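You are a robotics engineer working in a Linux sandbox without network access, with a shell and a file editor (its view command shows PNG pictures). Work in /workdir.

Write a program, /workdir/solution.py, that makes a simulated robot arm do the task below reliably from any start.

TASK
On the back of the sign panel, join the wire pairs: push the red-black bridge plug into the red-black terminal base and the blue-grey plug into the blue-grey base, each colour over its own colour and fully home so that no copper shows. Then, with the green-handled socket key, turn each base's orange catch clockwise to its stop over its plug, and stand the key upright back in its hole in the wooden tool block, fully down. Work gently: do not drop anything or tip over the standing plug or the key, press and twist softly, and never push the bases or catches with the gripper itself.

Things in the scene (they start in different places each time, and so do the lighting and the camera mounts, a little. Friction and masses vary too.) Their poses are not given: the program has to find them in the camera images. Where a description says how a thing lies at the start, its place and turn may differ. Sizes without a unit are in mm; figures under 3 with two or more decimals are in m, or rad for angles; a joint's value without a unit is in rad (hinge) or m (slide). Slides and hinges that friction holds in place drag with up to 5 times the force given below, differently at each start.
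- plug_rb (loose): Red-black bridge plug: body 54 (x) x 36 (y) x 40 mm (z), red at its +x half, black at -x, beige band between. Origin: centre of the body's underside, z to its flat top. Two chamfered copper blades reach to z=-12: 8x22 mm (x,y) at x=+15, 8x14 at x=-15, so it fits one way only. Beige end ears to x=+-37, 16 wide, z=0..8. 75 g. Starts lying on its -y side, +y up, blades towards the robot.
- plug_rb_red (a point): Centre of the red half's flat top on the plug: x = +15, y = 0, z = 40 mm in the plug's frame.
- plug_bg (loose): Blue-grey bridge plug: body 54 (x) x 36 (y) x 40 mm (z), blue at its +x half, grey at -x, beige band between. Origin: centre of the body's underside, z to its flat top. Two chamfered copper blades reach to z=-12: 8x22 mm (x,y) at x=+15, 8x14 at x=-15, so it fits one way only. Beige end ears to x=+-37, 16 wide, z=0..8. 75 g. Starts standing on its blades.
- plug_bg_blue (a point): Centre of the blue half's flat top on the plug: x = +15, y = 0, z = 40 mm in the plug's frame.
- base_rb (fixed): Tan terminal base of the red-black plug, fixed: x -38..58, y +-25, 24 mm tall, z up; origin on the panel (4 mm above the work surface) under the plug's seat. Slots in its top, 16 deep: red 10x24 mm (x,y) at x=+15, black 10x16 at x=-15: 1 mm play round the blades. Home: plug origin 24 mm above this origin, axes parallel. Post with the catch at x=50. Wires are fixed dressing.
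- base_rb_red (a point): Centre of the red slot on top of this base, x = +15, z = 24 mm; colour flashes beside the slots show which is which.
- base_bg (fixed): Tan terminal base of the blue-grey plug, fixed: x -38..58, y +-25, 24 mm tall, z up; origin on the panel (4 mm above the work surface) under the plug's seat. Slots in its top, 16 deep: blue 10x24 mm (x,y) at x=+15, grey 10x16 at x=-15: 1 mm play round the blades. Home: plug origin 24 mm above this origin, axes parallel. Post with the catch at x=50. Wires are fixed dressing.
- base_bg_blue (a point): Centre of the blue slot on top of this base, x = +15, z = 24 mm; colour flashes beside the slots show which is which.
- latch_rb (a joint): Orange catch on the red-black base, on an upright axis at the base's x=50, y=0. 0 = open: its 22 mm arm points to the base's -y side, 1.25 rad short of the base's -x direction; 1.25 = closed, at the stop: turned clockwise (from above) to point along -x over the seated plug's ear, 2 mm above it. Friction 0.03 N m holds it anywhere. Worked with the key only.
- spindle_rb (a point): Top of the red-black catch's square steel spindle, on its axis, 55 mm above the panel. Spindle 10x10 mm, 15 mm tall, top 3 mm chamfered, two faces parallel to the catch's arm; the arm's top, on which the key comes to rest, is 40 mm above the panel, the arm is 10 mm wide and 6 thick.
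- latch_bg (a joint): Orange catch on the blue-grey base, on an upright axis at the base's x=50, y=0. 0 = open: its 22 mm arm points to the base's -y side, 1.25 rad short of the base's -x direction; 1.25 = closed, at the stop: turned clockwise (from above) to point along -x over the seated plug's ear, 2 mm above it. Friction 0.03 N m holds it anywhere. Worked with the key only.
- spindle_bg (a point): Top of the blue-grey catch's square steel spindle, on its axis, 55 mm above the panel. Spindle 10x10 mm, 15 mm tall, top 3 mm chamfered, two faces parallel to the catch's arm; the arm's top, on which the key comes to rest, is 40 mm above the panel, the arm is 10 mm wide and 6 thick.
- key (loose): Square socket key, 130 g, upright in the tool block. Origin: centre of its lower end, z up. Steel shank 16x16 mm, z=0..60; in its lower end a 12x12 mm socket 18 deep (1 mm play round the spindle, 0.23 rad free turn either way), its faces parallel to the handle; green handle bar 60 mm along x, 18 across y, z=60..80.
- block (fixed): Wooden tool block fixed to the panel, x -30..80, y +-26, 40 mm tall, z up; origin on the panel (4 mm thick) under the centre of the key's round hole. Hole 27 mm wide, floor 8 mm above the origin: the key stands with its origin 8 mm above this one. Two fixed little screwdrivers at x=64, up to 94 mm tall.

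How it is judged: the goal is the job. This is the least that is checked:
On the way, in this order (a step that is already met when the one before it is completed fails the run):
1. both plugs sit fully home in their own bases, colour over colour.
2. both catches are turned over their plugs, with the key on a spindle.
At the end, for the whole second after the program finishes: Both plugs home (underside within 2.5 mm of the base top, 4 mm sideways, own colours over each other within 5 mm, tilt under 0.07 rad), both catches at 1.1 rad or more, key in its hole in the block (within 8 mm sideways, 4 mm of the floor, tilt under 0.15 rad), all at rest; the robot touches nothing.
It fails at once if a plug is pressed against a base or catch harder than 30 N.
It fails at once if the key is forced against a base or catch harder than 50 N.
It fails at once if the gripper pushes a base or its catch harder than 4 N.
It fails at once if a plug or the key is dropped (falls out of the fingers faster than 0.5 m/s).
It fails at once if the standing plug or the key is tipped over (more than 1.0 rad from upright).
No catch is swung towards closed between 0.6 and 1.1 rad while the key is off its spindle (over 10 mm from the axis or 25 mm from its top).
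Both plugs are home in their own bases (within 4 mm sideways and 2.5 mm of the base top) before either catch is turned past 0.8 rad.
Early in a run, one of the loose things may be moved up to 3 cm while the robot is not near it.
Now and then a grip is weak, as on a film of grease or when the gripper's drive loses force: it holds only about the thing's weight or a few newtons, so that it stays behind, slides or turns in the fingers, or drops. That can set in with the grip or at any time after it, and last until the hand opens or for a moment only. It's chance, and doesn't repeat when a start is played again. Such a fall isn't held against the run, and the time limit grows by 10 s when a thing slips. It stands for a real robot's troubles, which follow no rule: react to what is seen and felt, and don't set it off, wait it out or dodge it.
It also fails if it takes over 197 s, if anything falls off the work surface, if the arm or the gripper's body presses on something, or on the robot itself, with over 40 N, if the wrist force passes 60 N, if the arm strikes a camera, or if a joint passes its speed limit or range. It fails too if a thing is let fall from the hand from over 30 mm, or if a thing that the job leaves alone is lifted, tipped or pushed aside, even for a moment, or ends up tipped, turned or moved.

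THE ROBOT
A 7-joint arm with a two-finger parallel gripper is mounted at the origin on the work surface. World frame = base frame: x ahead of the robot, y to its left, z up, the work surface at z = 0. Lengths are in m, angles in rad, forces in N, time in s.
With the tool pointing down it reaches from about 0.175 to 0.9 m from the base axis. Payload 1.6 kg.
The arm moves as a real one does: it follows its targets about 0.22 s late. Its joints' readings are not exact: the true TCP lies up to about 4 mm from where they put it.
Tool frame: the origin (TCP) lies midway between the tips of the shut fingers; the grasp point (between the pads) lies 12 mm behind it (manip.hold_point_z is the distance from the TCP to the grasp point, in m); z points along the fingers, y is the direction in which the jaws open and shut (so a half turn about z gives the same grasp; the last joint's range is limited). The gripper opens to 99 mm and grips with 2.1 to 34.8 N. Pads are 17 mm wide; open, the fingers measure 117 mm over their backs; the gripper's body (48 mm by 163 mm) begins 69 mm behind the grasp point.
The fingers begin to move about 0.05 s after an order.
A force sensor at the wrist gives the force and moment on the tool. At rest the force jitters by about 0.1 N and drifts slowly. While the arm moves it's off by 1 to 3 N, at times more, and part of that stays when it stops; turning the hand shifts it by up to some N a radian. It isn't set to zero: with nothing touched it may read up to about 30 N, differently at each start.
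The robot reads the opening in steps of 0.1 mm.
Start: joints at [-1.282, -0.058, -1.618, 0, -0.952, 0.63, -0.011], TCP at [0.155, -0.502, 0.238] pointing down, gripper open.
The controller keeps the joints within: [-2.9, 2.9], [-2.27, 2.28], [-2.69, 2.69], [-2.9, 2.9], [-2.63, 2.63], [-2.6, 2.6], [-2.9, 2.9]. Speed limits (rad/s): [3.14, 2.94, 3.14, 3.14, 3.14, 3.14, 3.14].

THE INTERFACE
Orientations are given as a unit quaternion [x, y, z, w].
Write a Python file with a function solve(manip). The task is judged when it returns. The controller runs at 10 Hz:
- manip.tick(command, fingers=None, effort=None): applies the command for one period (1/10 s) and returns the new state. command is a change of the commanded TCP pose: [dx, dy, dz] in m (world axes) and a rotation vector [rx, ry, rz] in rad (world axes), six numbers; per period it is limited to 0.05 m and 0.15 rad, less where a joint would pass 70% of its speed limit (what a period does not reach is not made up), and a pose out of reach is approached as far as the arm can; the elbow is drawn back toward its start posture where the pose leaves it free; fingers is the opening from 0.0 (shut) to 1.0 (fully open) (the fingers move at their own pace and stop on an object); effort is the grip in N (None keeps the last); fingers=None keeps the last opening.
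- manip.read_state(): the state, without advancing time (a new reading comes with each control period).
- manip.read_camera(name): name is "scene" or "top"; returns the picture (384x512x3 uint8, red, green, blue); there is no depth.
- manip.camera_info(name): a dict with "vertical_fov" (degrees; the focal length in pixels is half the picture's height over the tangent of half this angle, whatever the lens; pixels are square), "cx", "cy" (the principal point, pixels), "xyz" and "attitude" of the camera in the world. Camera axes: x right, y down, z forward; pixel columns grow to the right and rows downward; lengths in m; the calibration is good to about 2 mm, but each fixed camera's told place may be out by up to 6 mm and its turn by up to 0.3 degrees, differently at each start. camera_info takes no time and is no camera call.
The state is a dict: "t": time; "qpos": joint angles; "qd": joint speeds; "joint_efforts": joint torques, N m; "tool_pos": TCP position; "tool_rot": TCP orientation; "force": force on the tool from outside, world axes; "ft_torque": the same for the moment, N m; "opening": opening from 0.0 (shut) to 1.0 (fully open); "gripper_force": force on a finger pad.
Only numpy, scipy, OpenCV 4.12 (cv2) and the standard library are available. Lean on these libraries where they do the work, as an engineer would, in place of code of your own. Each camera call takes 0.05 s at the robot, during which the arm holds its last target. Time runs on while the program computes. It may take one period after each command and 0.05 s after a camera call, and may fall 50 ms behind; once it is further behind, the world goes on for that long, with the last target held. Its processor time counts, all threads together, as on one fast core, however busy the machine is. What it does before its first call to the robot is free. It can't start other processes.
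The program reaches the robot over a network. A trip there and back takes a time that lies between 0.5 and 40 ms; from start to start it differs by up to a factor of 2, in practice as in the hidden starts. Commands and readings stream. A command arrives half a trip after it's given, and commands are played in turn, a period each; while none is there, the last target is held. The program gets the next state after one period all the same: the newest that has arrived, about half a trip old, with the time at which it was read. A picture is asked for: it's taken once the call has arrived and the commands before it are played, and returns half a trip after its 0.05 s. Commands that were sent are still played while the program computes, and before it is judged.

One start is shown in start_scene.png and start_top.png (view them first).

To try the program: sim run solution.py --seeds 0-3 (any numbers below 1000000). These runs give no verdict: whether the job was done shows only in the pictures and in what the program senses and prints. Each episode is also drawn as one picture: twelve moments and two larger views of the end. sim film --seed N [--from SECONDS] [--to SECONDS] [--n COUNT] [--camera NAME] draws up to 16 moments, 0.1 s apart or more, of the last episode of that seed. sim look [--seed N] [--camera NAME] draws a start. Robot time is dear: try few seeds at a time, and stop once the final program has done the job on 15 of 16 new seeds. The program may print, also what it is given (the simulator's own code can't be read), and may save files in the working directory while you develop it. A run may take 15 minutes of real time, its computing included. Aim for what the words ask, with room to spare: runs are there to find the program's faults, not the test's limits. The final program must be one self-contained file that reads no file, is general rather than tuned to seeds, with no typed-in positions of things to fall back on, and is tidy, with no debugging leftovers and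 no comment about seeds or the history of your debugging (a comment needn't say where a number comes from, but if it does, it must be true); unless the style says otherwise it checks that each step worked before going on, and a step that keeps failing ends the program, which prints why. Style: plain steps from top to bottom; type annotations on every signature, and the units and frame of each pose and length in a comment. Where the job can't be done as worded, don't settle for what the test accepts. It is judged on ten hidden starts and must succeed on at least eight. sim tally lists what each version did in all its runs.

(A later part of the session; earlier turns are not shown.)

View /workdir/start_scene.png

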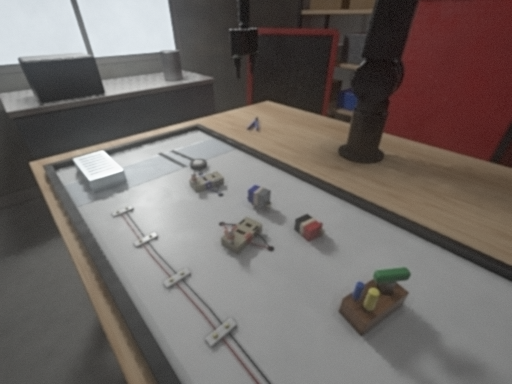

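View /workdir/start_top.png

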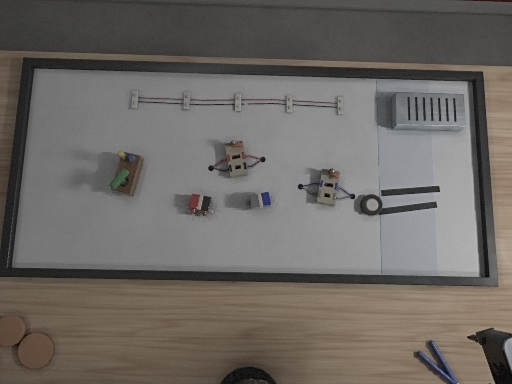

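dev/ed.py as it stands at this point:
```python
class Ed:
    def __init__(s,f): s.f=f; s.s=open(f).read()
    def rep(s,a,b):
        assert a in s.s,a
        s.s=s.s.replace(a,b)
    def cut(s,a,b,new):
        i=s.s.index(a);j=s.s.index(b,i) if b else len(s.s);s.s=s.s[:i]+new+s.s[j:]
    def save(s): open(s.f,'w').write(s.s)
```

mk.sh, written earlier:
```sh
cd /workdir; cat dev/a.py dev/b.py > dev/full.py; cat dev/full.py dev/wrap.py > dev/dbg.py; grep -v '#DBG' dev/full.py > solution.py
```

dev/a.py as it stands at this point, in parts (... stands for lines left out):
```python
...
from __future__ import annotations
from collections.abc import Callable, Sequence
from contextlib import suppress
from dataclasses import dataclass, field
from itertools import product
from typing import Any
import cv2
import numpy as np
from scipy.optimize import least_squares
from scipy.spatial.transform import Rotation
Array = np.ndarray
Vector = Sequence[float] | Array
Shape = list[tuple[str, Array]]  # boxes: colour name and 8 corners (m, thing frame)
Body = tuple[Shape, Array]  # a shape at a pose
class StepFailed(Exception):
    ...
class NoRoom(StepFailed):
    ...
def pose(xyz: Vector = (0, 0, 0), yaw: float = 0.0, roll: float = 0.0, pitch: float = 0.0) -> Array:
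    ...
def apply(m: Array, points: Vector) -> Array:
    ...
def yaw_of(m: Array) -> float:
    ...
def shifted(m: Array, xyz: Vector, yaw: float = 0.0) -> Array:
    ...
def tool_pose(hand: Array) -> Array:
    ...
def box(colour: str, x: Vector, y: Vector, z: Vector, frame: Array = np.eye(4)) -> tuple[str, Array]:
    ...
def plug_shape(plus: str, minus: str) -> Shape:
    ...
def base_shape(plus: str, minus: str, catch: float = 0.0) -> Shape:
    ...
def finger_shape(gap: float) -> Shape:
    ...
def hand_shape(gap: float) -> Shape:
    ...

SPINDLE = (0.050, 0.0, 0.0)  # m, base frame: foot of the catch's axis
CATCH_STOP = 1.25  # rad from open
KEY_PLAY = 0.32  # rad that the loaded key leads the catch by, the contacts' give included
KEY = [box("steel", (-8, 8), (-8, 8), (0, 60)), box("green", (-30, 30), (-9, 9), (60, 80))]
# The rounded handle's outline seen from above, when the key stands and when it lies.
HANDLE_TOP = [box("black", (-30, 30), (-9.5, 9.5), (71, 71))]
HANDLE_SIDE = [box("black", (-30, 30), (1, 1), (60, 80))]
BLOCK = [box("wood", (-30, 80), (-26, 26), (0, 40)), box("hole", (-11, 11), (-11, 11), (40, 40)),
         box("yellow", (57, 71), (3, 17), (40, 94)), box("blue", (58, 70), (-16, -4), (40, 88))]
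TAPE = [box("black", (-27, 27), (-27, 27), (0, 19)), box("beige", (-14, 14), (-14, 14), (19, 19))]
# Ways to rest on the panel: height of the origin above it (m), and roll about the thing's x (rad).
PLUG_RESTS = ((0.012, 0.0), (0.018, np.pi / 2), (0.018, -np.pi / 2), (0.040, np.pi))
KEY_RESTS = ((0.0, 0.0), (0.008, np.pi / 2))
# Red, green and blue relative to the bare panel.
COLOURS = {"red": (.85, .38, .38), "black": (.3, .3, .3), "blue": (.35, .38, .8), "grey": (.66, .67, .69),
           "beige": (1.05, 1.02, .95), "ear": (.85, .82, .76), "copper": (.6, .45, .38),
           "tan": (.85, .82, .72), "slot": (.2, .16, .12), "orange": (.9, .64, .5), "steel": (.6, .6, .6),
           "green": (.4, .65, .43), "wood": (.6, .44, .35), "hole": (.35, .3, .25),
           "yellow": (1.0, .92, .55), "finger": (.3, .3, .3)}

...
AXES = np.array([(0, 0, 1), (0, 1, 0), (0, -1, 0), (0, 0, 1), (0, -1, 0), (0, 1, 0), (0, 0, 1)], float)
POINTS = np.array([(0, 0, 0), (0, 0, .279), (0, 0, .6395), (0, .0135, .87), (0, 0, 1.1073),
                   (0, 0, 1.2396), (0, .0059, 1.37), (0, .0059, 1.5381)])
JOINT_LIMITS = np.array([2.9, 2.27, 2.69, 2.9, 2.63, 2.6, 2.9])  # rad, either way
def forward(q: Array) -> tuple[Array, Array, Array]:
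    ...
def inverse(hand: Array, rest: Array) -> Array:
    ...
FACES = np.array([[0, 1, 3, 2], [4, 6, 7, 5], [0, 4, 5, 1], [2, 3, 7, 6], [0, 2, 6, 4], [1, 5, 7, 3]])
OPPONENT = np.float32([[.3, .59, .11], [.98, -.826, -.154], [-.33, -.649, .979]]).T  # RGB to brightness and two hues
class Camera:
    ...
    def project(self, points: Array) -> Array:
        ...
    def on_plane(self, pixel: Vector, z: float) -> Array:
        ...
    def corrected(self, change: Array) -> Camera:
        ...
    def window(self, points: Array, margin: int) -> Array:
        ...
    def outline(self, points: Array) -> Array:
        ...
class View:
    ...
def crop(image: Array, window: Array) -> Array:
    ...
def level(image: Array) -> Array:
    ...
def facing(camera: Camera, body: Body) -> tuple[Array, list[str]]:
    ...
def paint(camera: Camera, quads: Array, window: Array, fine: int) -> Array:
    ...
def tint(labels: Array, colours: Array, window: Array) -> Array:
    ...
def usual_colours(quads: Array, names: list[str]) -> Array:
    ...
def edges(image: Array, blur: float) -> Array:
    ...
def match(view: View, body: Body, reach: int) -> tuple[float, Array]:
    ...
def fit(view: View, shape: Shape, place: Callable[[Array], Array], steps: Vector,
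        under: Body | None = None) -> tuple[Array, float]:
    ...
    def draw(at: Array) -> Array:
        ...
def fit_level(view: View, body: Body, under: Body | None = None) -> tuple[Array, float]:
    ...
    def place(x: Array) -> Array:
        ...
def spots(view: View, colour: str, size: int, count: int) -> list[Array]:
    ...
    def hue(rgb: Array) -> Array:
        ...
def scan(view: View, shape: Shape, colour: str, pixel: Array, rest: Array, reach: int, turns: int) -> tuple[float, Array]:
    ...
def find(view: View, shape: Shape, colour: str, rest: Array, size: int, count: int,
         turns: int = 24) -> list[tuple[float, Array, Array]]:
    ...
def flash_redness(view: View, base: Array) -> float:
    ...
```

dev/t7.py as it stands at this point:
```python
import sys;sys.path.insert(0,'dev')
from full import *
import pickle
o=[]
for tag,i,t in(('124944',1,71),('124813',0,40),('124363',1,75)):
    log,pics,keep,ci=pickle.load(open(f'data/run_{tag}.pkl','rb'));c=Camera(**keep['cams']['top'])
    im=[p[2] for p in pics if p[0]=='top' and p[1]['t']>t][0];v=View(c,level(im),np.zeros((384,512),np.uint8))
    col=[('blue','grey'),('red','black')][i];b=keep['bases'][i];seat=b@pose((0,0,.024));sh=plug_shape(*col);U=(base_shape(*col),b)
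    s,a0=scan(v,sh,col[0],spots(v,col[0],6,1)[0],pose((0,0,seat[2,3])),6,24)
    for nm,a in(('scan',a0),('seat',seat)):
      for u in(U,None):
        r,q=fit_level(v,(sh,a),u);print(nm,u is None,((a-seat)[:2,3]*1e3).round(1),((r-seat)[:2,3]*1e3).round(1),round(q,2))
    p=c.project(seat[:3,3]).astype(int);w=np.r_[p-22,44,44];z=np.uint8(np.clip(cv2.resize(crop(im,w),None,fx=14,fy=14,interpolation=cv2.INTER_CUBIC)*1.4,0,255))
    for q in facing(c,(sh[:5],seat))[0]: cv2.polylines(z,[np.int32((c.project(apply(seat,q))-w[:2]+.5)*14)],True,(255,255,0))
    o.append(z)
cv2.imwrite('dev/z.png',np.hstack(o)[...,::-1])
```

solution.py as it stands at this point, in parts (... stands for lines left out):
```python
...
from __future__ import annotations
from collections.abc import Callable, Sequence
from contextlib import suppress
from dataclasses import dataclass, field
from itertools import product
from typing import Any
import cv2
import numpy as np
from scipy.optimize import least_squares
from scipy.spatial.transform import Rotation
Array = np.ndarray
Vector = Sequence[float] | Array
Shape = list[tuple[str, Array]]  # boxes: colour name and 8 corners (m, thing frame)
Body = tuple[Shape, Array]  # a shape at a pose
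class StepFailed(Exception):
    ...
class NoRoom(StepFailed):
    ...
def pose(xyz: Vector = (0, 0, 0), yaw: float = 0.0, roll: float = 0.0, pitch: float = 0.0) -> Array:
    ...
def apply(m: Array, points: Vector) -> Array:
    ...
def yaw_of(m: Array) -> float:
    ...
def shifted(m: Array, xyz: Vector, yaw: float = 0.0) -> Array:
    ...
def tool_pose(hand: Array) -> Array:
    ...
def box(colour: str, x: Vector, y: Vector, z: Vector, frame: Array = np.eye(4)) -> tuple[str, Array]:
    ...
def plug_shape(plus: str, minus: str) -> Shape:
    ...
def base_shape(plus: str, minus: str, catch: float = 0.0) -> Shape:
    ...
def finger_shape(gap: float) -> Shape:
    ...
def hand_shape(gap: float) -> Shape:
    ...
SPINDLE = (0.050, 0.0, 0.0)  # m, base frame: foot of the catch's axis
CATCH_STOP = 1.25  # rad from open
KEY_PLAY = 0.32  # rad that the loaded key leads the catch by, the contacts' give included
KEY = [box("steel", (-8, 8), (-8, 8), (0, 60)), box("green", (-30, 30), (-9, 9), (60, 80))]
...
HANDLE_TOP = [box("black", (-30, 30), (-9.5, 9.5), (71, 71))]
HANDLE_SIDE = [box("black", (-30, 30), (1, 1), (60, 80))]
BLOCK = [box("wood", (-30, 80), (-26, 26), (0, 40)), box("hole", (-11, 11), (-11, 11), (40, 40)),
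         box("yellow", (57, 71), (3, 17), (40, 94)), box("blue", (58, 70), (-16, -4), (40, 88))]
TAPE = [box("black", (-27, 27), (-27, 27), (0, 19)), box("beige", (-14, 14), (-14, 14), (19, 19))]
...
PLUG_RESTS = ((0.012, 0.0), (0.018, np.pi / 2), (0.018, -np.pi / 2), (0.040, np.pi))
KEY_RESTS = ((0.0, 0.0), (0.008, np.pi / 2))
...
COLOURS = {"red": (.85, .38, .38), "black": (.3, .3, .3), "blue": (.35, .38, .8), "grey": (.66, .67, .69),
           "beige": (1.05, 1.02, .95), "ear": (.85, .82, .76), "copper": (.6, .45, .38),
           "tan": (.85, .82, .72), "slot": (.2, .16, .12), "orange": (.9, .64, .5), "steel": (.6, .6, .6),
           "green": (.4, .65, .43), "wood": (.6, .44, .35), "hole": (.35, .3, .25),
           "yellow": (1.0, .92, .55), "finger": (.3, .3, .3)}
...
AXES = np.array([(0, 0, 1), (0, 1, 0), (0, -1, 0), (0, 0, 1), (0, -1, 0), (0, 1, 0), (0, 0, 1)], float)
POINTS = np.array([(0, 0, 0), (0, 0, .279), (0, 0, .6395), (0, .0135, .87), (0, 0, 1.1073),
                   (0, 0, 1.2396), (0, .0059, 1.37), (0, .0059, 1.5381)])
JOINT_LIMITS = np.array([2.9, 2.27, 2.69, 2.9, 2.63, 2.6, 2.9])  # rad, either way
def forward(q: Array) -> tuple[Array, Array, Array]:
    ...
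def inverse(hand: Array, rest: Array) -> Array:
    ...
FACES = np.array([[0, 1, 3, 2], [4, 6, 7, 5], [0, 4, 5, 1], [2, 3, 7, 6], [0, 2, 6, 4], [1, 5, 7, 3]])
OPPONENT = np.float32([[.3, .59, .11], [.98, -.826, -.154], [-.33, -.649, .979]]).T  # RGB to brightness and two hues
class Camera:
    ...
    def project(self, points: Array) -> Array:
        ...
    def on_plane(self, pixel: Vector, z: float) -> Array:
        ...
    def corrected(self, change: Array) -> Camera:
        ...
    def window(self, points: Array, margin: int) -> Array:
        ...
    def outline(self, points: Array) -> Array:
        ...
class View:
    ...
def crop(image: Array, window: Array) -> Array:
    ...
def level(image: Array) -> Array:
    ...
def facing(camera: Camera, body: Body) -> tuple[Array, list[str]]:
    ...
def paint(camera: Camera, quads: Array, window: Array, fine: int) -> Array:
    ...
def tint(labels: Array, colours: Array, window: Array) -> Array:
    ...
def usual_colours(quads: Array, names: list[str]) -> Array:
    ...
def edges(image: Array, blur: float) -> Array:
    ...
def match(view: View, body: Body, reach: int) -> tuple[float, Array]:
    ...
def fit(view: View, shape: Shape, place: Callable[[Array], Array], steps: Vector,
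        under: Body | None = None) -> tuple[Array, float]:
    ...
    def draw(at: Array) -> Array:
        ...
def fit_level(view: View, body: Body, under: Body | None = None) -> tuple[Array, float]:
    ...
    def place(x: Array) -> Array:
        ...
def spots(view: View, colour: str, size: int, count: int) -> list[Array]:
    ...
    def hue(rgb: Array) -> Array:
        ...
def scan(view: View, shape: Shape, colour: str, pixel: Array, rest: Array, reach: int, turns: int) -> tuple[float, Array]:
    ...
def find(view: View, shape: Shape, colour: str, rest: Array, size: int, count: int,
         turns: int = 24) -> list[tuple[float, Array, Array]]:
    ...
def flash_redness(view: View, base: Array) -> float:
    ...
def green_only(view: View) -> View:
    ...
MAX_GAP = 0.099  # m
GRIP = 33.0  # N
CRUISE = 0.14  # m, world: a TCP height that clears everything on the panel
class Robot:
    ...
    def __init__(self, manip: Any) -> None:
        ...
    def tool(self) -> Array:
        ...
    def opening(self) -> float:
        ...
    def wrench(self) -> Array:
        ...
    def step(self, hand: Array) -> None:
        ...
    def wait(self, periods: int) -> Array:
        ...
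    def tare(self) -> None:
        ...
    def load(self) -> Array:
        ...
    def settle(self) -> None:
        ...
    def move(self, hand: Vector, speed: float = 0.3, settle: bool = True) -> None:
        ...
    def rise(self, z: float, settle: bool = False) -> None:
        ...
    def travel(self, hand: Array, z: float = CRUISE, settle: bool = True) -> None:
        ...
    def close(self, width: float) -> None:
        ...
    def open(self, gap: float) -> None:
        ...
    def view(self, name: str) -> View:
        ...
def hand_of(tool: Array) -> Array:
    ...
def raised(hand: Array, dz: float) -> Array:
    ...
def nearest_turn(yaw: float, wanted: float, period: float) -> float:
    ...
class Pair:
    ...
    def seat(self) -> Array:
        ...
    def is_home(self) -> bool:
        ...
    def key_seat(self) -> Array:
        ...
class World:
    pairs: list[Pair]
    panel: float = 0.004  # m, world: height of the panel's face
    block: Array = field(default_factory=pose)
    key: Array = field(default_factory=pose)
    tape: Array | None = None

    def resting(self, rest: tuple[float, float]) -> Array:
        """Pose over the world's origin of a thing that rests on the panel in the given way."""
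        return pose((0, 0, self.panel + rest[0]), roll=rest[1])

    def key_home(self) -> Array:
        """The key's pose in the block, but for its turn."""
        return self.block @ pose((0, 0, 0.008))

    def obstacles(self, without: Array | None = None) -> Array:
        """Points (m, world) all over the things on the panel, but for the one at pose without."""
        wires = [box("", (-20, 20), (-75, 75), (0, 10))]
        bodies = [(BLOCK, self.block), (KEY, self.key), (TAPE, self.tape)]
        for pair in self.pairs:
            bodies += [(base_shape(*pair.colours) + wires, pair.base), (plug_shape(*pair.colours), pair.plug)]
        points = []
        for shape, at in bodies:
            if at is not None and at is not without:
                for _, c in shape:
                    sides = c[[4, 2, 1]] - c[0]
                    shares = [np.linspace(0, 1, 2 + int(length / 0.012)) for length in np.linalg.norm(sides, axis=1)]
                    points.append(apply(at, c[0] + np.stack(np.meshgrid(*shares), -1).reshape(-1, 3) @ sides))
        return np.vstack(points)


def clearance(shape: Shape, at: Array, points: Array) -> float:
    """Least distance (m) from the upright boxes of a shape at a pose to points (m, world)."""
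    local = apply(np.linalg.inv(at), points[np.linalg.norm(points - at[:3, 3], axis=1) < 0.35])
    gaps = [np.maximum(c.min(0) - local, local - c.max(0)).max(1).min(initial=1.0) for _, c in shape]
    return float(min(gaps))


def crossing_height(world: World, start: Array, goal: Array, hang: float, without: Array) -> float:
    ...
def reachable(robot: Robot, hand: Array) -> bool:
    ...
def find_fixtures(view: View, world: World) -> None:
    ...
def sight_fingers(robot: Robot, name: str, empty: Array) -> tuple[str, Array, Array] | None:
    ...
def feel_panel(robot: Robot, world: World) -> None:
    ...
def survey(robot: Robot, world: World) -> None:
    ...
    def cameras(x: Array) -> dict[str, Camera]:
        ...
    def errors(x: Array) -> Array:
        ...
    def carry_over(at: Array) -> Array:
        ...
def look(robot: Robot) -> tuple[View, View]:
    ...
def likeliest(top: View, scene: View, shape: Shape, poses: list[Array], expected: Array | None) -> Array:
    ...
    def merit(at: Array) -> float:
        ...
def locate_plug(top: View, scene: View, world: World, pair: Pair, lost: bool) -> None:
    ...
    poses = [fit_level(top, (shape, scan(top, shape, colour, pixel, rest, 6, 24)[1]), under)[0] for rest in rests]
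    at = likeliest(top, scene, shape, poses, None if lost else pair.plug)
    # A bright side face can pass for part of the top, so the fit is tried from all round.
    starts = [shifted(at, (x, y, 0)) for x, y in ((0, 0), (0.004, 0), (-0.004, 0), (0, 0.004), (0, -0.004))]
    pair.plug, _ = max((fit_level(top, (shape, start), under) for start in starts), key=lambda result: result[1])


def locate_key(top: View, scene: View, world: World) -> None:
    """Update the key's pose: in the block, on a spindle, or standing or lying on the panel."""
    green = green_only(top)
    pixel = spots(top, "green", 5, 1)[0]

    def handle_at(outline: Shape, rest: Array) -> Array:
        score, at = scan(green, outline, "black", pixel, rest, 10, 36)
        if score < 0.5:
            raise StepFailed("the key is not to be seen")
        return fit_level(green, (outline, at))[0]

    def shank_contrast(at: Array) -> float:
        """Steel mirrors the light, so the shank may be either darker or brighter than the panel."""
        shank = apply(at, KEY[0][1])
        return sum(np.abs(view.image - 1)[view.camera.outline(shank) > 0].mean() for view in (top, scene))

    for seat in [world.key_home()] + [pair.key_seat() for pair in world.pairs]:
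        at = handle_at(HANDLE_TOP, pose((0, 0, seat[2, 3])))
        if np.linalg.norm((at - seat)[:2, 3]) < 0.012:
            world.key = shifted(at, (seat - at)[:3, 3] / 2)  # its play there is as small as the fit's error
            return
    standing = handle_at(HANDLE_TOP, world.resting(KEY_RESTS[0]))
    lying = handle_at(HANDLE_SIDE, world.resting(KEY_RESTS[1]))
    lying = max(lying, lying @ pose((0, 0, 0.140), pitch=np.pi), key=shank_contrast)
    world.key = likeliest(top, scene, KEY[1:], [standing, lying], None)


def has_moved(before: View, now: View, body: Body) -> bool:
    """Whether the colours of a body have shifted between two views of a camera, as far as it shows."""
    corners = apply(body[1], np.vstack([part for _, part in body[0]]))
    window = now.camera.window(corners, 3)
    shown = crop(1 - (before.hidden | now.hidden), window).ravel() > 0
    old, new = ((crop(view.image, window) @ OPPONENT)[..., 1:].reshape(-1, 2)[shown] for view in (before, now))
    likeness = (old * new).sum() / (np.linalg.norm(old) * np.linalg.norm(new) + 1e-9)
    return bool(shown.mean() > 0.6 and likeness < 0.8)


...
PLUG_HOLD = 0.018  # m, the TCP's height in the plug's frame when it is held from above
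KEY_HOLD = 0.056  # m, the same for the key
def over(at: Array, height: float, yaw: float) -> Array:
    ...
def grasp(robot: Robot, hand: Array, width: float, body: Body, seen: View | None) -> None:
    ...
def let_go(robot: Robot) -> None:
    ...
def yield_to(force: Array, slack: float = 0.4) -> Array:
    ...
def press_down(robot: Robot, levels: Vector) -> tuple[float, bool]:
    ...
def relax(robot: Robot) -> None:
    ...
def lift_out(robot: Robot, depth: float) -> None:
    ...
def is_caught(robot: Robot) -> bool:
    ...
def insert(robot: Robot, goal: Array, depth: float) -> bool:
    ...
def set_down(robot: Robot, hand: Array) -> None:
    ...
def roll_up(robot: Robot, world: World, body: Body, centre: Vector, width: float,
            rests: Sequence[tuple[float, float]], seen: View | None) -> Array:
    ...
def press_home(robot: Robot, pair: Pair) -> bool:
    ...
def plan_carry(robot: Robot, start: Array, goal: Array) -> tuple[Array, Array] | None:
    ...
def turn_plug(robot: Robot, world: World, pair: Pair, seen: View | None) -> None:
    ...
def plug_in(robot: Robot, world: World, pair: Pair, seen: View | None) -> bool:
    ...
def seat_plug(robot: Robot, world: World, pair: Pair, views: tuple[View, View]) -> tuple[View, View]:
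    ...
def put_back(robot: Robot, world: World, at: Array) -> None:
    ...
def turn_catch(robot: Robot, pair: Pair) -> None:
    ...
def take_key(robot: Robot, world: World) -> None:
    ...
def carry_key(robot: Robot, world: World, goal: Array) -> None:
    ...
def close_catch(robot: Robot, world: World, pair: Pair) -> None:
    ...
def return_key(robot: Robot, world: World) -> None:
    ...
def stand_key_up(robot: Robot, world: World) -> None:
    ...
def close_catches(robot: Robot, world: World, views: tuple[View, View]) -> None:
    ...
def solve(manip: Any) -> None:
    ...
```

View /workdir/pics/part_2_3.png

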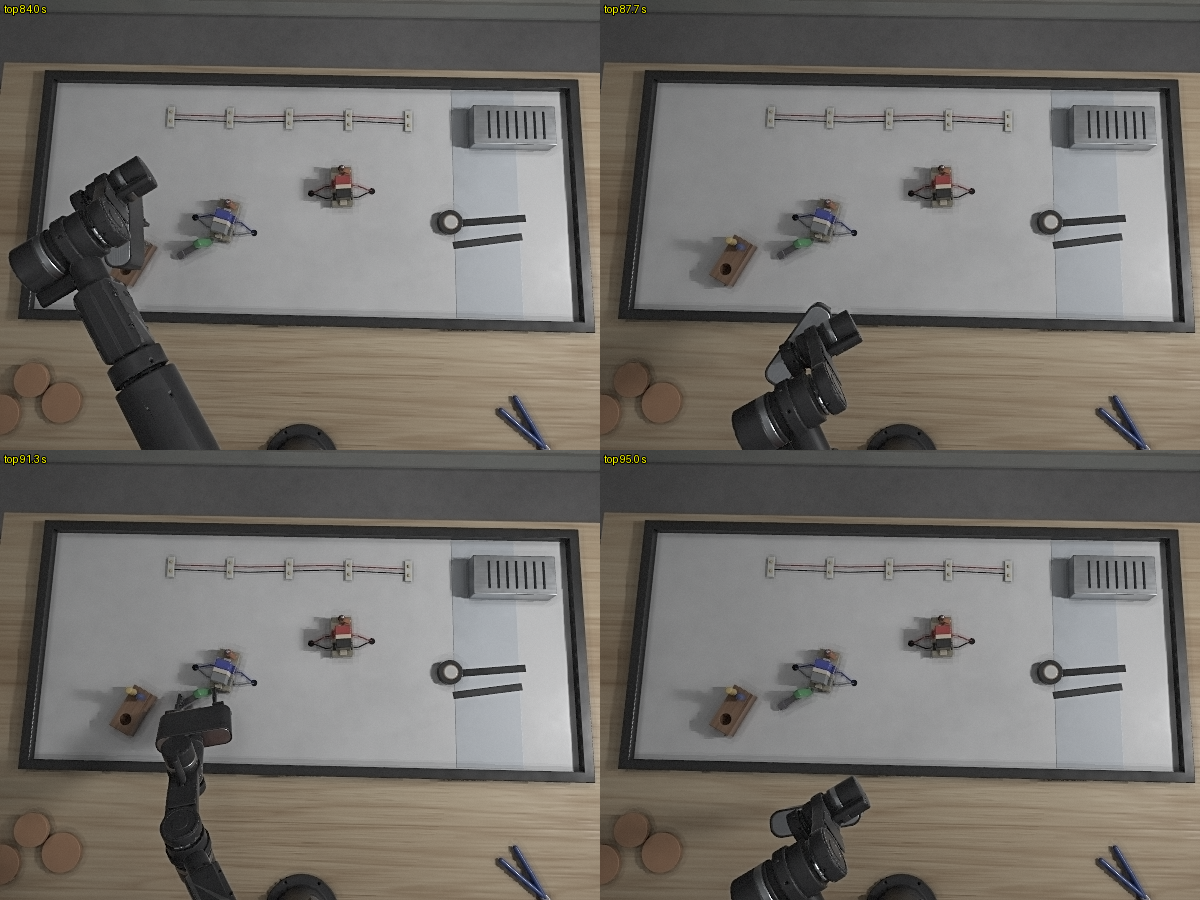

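```bash
cd /workdir && for t in 87 95.2 105.7; do for c in top scene; do p=$(sim film --seed 3 --from $t --to $t --n 1 --camera $c | awk '{print $2}'); cp $p data/edge_${t}_$c.png; python3 -c "import cv2;print(cv2.imread('$p').shape)"; done; done; grep -A8 INJECT dev/out_dk.txt | head -9
```

```text
(450, 1200, 3)
(450, 1200, 3)
(450, 1200, 3)
(450, 1200, 3)
(450, 1200, 3)
(450, 1200, 3)
    INJECT 80.8833 [0.58964583 0.28798722 0.18065891]
    The key: it slipped in the fingers. Looking again.
    key [ 0.1049 -0.1197 -0.    ] 0.761
    key [ 0.0426  0.3958 -0.    ] 0.758
    key [ 0.0328 -0.0066 -0.    ] 0.758
      rest [0.    0.    1.    0.007] [0.6872 0.1881] 0.757 0.6 -0.12 False
      rest [0.    1.    0.    0.015] [0.6562 0.2492] 0.758 0.68 0.67 False
    roll 0.011 [ 0.704  0.198  0.017 -0.813 -0.785] [ 0.703  0.2    0.077 -0.813  0.785] 83.6833
    The key: it slipped in the fingers. Looking again.
```

```bash
cd /workdir && cat > /tmp/e.py <<'EOF'
import sys; sys.path.insert(0,'dev')
from ed import Ed
e=Ed('dev/a.py')
e.rep('''HANDLE_SIDE = [box("black", (-30, 30), (1, 1), (60, 80))]
''','''HANDLE_SIDE = [box("black", (-30, 30), (1, 1), (60, 80))]
HANDLE = [box("black", (-29, 29), (-8, 8), (61, 79))]
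''')
e.rep('''# Ways to rest on the panel: height of the origin above it (m), and roll about the thing's x (rad).
''','''# Ways to rest on the panel: height of the origin above it (m), then roll and pitch (rad) as for a pose.
''')
e.rep('''KEY_RESTS = ((0.0, 0.0), (0.008, np.pi / 2))
''','''KEY_RESTS = ((0.0, 0.0), (0.008, np.pi / 2), (0.0075, 0.0, 1.22))  # standing, flat, on one end of the handle
''')
e.save()
e=Ed('dev/b.py')
e.rep('''    def resting(self, rest: tuple[float, float]) -> Array:''','''    def resting(self, rest: Vector) -> Array:''')
e.rep('''pose((0, 0, self.panel + rest[0]), roll=rest[1])''','''pose((0, 0, self.panel + rest[0]), 0.0, *rest[1:])''')
e.rep('''    world.key = likeliest(top, scene, KEY[1:], [standing, lying], None)
''','''    on_edge = scan(green, HANDLE, "black", pixel, world.resting(KEY_RESTS[2]), 10, 36)[1]
    centre = apply(on_edge, (0, 0, 0.07))
    on_edge = max((pose(centre, turn) @ pose(-centre) @ on_edge for turn in np.arange(72) * np.pi / 36),
                  key=lambda at: shank_contrast(at) + agreement(at))
    world.key = max(standing, lying, on_edge, key=agreement)
    print('  rest', [round(agreement(at), 2) for at in (standing, lying, on_edge)])  #DBG
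    if agreement(world.key) < 0.6:
        raise StepFailed("the key does not rest on the panel in any way that it can be picked up from")
''')
e.rep('''    green = green_only(top)
''','''    green, green_scene = green_only(top), green_only(scene)
''')
e.rep('''    def shank_contrast(''','''    def agreement(at: Array) -> float:
        return min(match(view, (HANDLE, at), 1)[0] for view in (green, green_scene))

    def shank_contrast(''')
e.save()
EOF
python3 /tmp/e.py; sh dev/mk.sh
cat > dev/t12.py <<'EOF'
import sys;sys.path.insert(0,'dev')
from full import *
import pickle,time
rows=[]
for tag,t in (('124813','87'),('124813','105.7'),('125105',82),('125105',107)):
    log,pics,keep,ci=pickle.load(open(f'data/run_{tag}.pkl','rb'));C={k:Camera(**v) for k,v in keep['cams'].items()}
    V={};o=[];raw={}
    for n in C:
        raw[n]=cv2.resize(cv2.imread(f'data/edge_{t}_{n}.png')[:,:600,::-1].copy(),(512,384),interpolation=cv2.INTER_AREA) if type(t)==str else [p[2] for p in pics if p[0]==n and p[1]['t']>t][0]
        V[n]=View(C[n],level(raw[n]),np.zeros((384,512),np.uint8))
    W=World([Pair('a',('blue','grey'),keep['bases'][0]),Pair('b',('red','black'),keep['bases'][1])],keep['panel'],keep['block'])
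    t0=time.process_time()
    try: locate_key(V['top'],V['scene'],W)
    except StepFailed as e: print(e)
    print(time.process_time()-t0)
    for n,c in C.items():
        p=c.project(apply(W.key,(0,0,.05))).astype(int);w=np.r_[p-30,60,60];z=np.uint8(np.clip(cv2.resize(crop(raw[n],w),None,fx=6,fy=6,interpolation=cv2.INTER_CUBIC)*1.3,0,255))
        for q in facing(c,(KEY,W.key))[0]: cv2.polylines(z,[np.int32((c.project(apply(W.key,q))-w[:2]+.5)*6)],True,(255,255,0))
        o.append(z)
    rows.append(np.vstack(o))
cv2.imwrite('dev/z.png',np.hstack(rows)[...,::-1])
EOF
python3 dev/t12.py | grep -v ^key
```

View /workdir/dev/z.png

```text
  rest [-0.07, 0.02, 0.3]
the key does not rest on the panel in any way that it can be picked up from
2.55677213
  rest [-0.06, 0.06, 0.17]
the key does not rest on the panel in any way that it can be picked up from
2.1972160769999998
  rest [-0.11, 0.8, 0.4]
2.546501372
  rest [0.78, -0.09, 0.46]
2.6058449449999994
```

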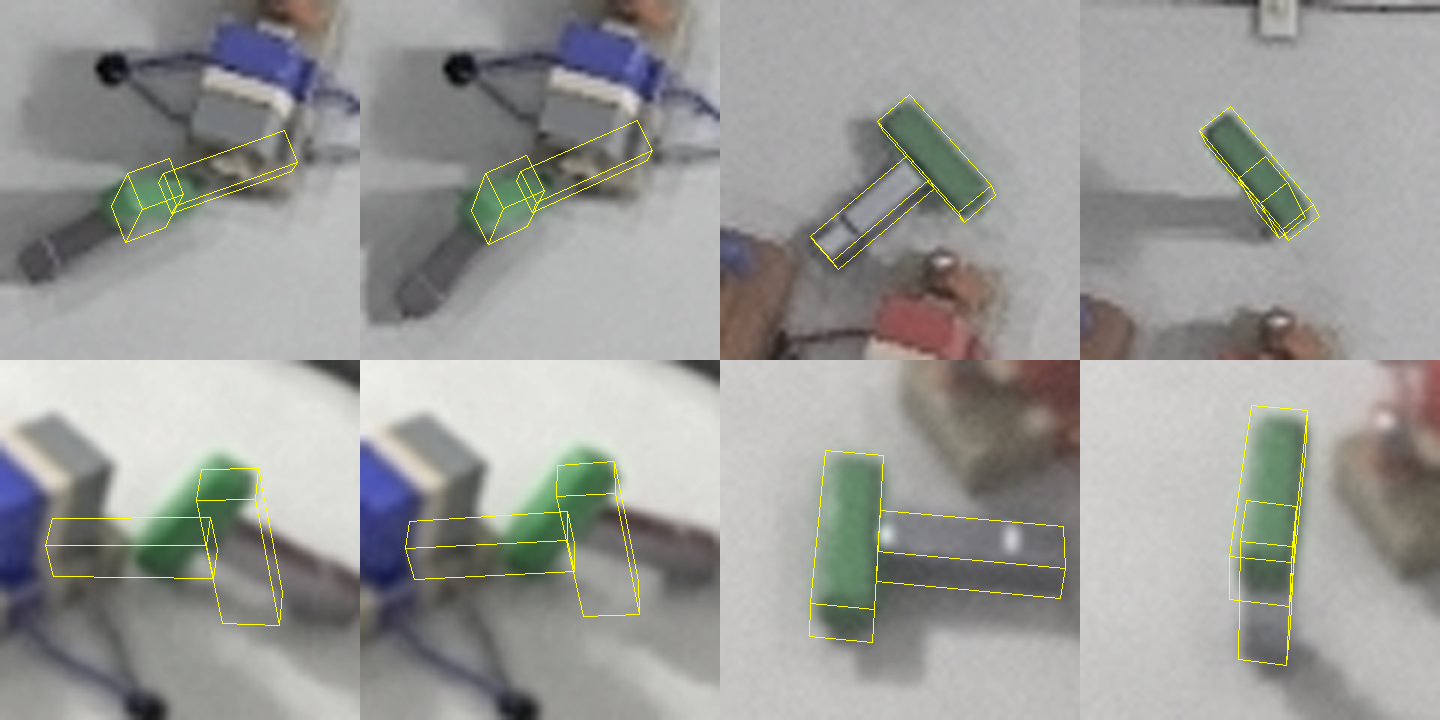

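```bash
cd /workdir && cat > /tmp/e.py <<'EOF'
import sys; sys.path.insert(0,'dev')
from ed import Ed
e=Ed('dev/b.py')
e.cut('def locate_key(','def has_moved(','''def handle_at(green: View, outline: Shape, pixel: Array, rest: Array) -> Array:
    """The pose of a key that rests as given, from its handle near a pixel of a green_only view."""
    return fit_level(green, (outline, scan(green, outline, "black", pixel, rest, 10, 36)[1]))[0]


def locate_key(top: View, scene: View, world: World) -> None:
    """Update the key's pose: in the block, on a spindle, or resting on the panel."""
    greens, pixel = [green_only(top), green_only(scene)], spots(top, "green", 5, 1)[0]
    for seat in [world.key_home()] + [pair.key_seat() for pair in world.pairs]:
        if np.linalg.norm(top.camera.project(apply(seat, (0, 0, 0.07))) - pixel) < 20:
            at = handle_at(greens[0], HANDLE_TOP, pixel, pose((0, 0, seat[2, 3])))
            print('key', (at - seat)[:3, 3].round(4), round(yaw_of(at), 3), [round(match(g, (HANDLE, at), 1)[0], 2) for g in greens])  #DBG
            if np.linalg.norm((at - seat)[:2, 3]) < 0.012 and match(greens[0], (HANDLE, at), 1)[0] > 0.5:
                world.key = shifted(at, (seat - at)[:3, 3] / 2)  # its play there is as small as the fit's error
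                return

    # It has fallen. Its shank mirrors the light, so it may be darker or brighter than the panel.
    contrasts = [np.abs(view.image - 1).mean(2) for view in (top, scene)]
    for view, contrast in zip((top, scene), contrasts):
        for shape, at in world.bodies(world.key):
            for _, corners in shape:
                contrast *= 1 - view.camera.outline(apply(at, corners))

    def agreement(at: Array) -> float:
        return min(match(green, (HANDLE, at), 1)[0] for green in greens)

    def merit(at: Array) -> float:
        shank = [view.camera.outline(apply(at, KEY[0][1])) > 0 for view in (top, scene)]
        return agreement(at) + sum(contrast[mask].mean() for contrast, mask in zip(contrasts, shank))

    standing = handle_at(greens[0], HANDLE_TOP, pixel, world.resting(KEY_RESTS[0]))
    flat = handle_at(greens[0], HANDLE_SIDE, pixel, world.resting(KEY_RESTS[1]))
    flat = max(flat, flat @ pose((0, 0, 0.140), pitch=np.pi), key=merit)
    on_edge = handle_at(greens[0], HANDLE, pixel, world.resting(KEY_RESTS[2]))
    centre = apply(on_edge, (0, 0, 0.07))
    on_edge = max((pose(centre, turn) @ pose(-centre) @ on_edge for turn in np.arange(72) * np.pi / 36), key=merit)
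    world.key = max(standing, flat, on_edge, key=agreement)
    print('  rest', [round(agreement(at), 2) for at in (standing, flat, on_edge)])  #DBG
    if agreement(world.key) < 0.55:
        raise StepFailed("the key is hidden, or lies in no way that it can safely be picked up from")


''')
e.cut('    def obstacles(','def clearance(','''    def bodies(self, without: Array | None = None) -> list[Body]:
        """The things on the panel, but for the one at pose without."""
        wires = [box("", (-20, 20), (-75, 75), (0, 10))]
        bodies = [(BLOCK, self.block), (KEY, self.key), (TAPE, self.tape)]
        for pair in self.pairs:
            bodies += [(base_shape(*pair.colours) + wires, pair.base), (plug_shape(*pair.colours), pair.plug)]
        return [(shape, at) for shape, at in bodies if at is not None and at is not without]

    def obstacles(self, without: Array | None = None) -> Array:
        """Points (m, world) all over those things."""
        points = []
        for shape, at in self.bodies(without):
            for _, corners in shape:
                sides = corners[[4, 2, 1]] - corners[0]
                shares = [np.linspace(0, 1, 2 + int(length / 0.012)) for length in np.linalg.norm(sides, axis=1)]
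                points.append(apply(at, corners[0] + np.stack(np.meshgrid(*shares), -1).reshape(-1, 3) @ sides))
        return np.vstack(points)


''')
e.save()
EOF
python3 /tmp/e.py; sh dev/mk.sh; sed -i 's/    t0=time/    for p in W.pairs: p.plug=p.seat()\n    t0=time/' dev/t12.py; python3 dev/t12.py
```

View /workdir/dev/z.png

```text
  rest [-0.07, 0.02, 0.33]
the key is hidden, or lies in no way that it can safely be picked up from
1.5899093290000001
  rest [-0.06, 0.06, 0.25]
the key is hidden, or lies in no way that it can safely be picked up from
1.46604403
key [ 0.0328 -0.0066 -0.    ] 0.758 [0.92, -0.04]
  rest [-0.11, 0.8, 0.51]
1.7097433029999998
  rest [0.78, -0.09, 0.47]
1.5978782360000006
```

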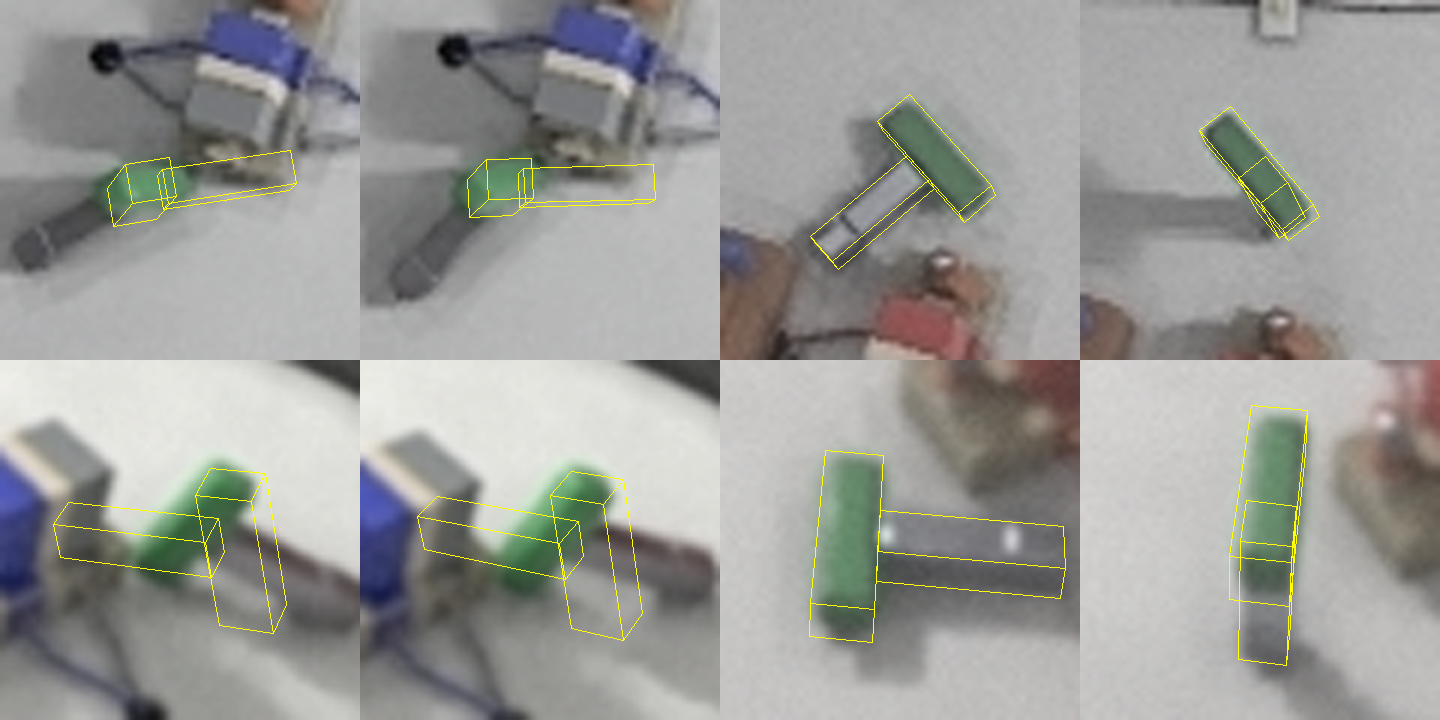

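```bash
cd /workdir && cat > /tmp/e.py <<'EOF'
import sys; sys.path.insert(0,'dev')
from ed import Ed
e=Ed('dev/b.py')
e.cut('    on_edge = handle_at(greens[0], HANDLE,','    world.key = max(standing','''    rests = [shifted(world.resting(KEY_RESTS[2]), (0, 0, 0), turn) for turn in np.arange(60) * np.pi / 30]
    on_edge = max((scan(greens[0], HANDLE, "black", pixel, rest, 8, 1)[1] for rest in rests), key=merit)
''')
e.save()
EOF
python3 /tmp/e.py; sh dev/mk.sh; python3 dev/t12.py
```

View /workdir/dev/z.png

```text
  rest [-0.07, 0.02, 0.36]
the key is hidden, or lies in no way that it can safely be picked up from
1.6102488849999999
  rest [-0.06, 0.06, 0.33]
the key is hidden, or lies in no way that it can safely be picked up from
1.6316314989999996
key [ 0.0328 -0.0066 -0.    ] 0.758 [0.92, -0.04]
  rest [-0.11, 0.8, 0.45]
1.6412911829999999
  rest [0.78, -0.09, 0.52]
1.3393304089999996
```

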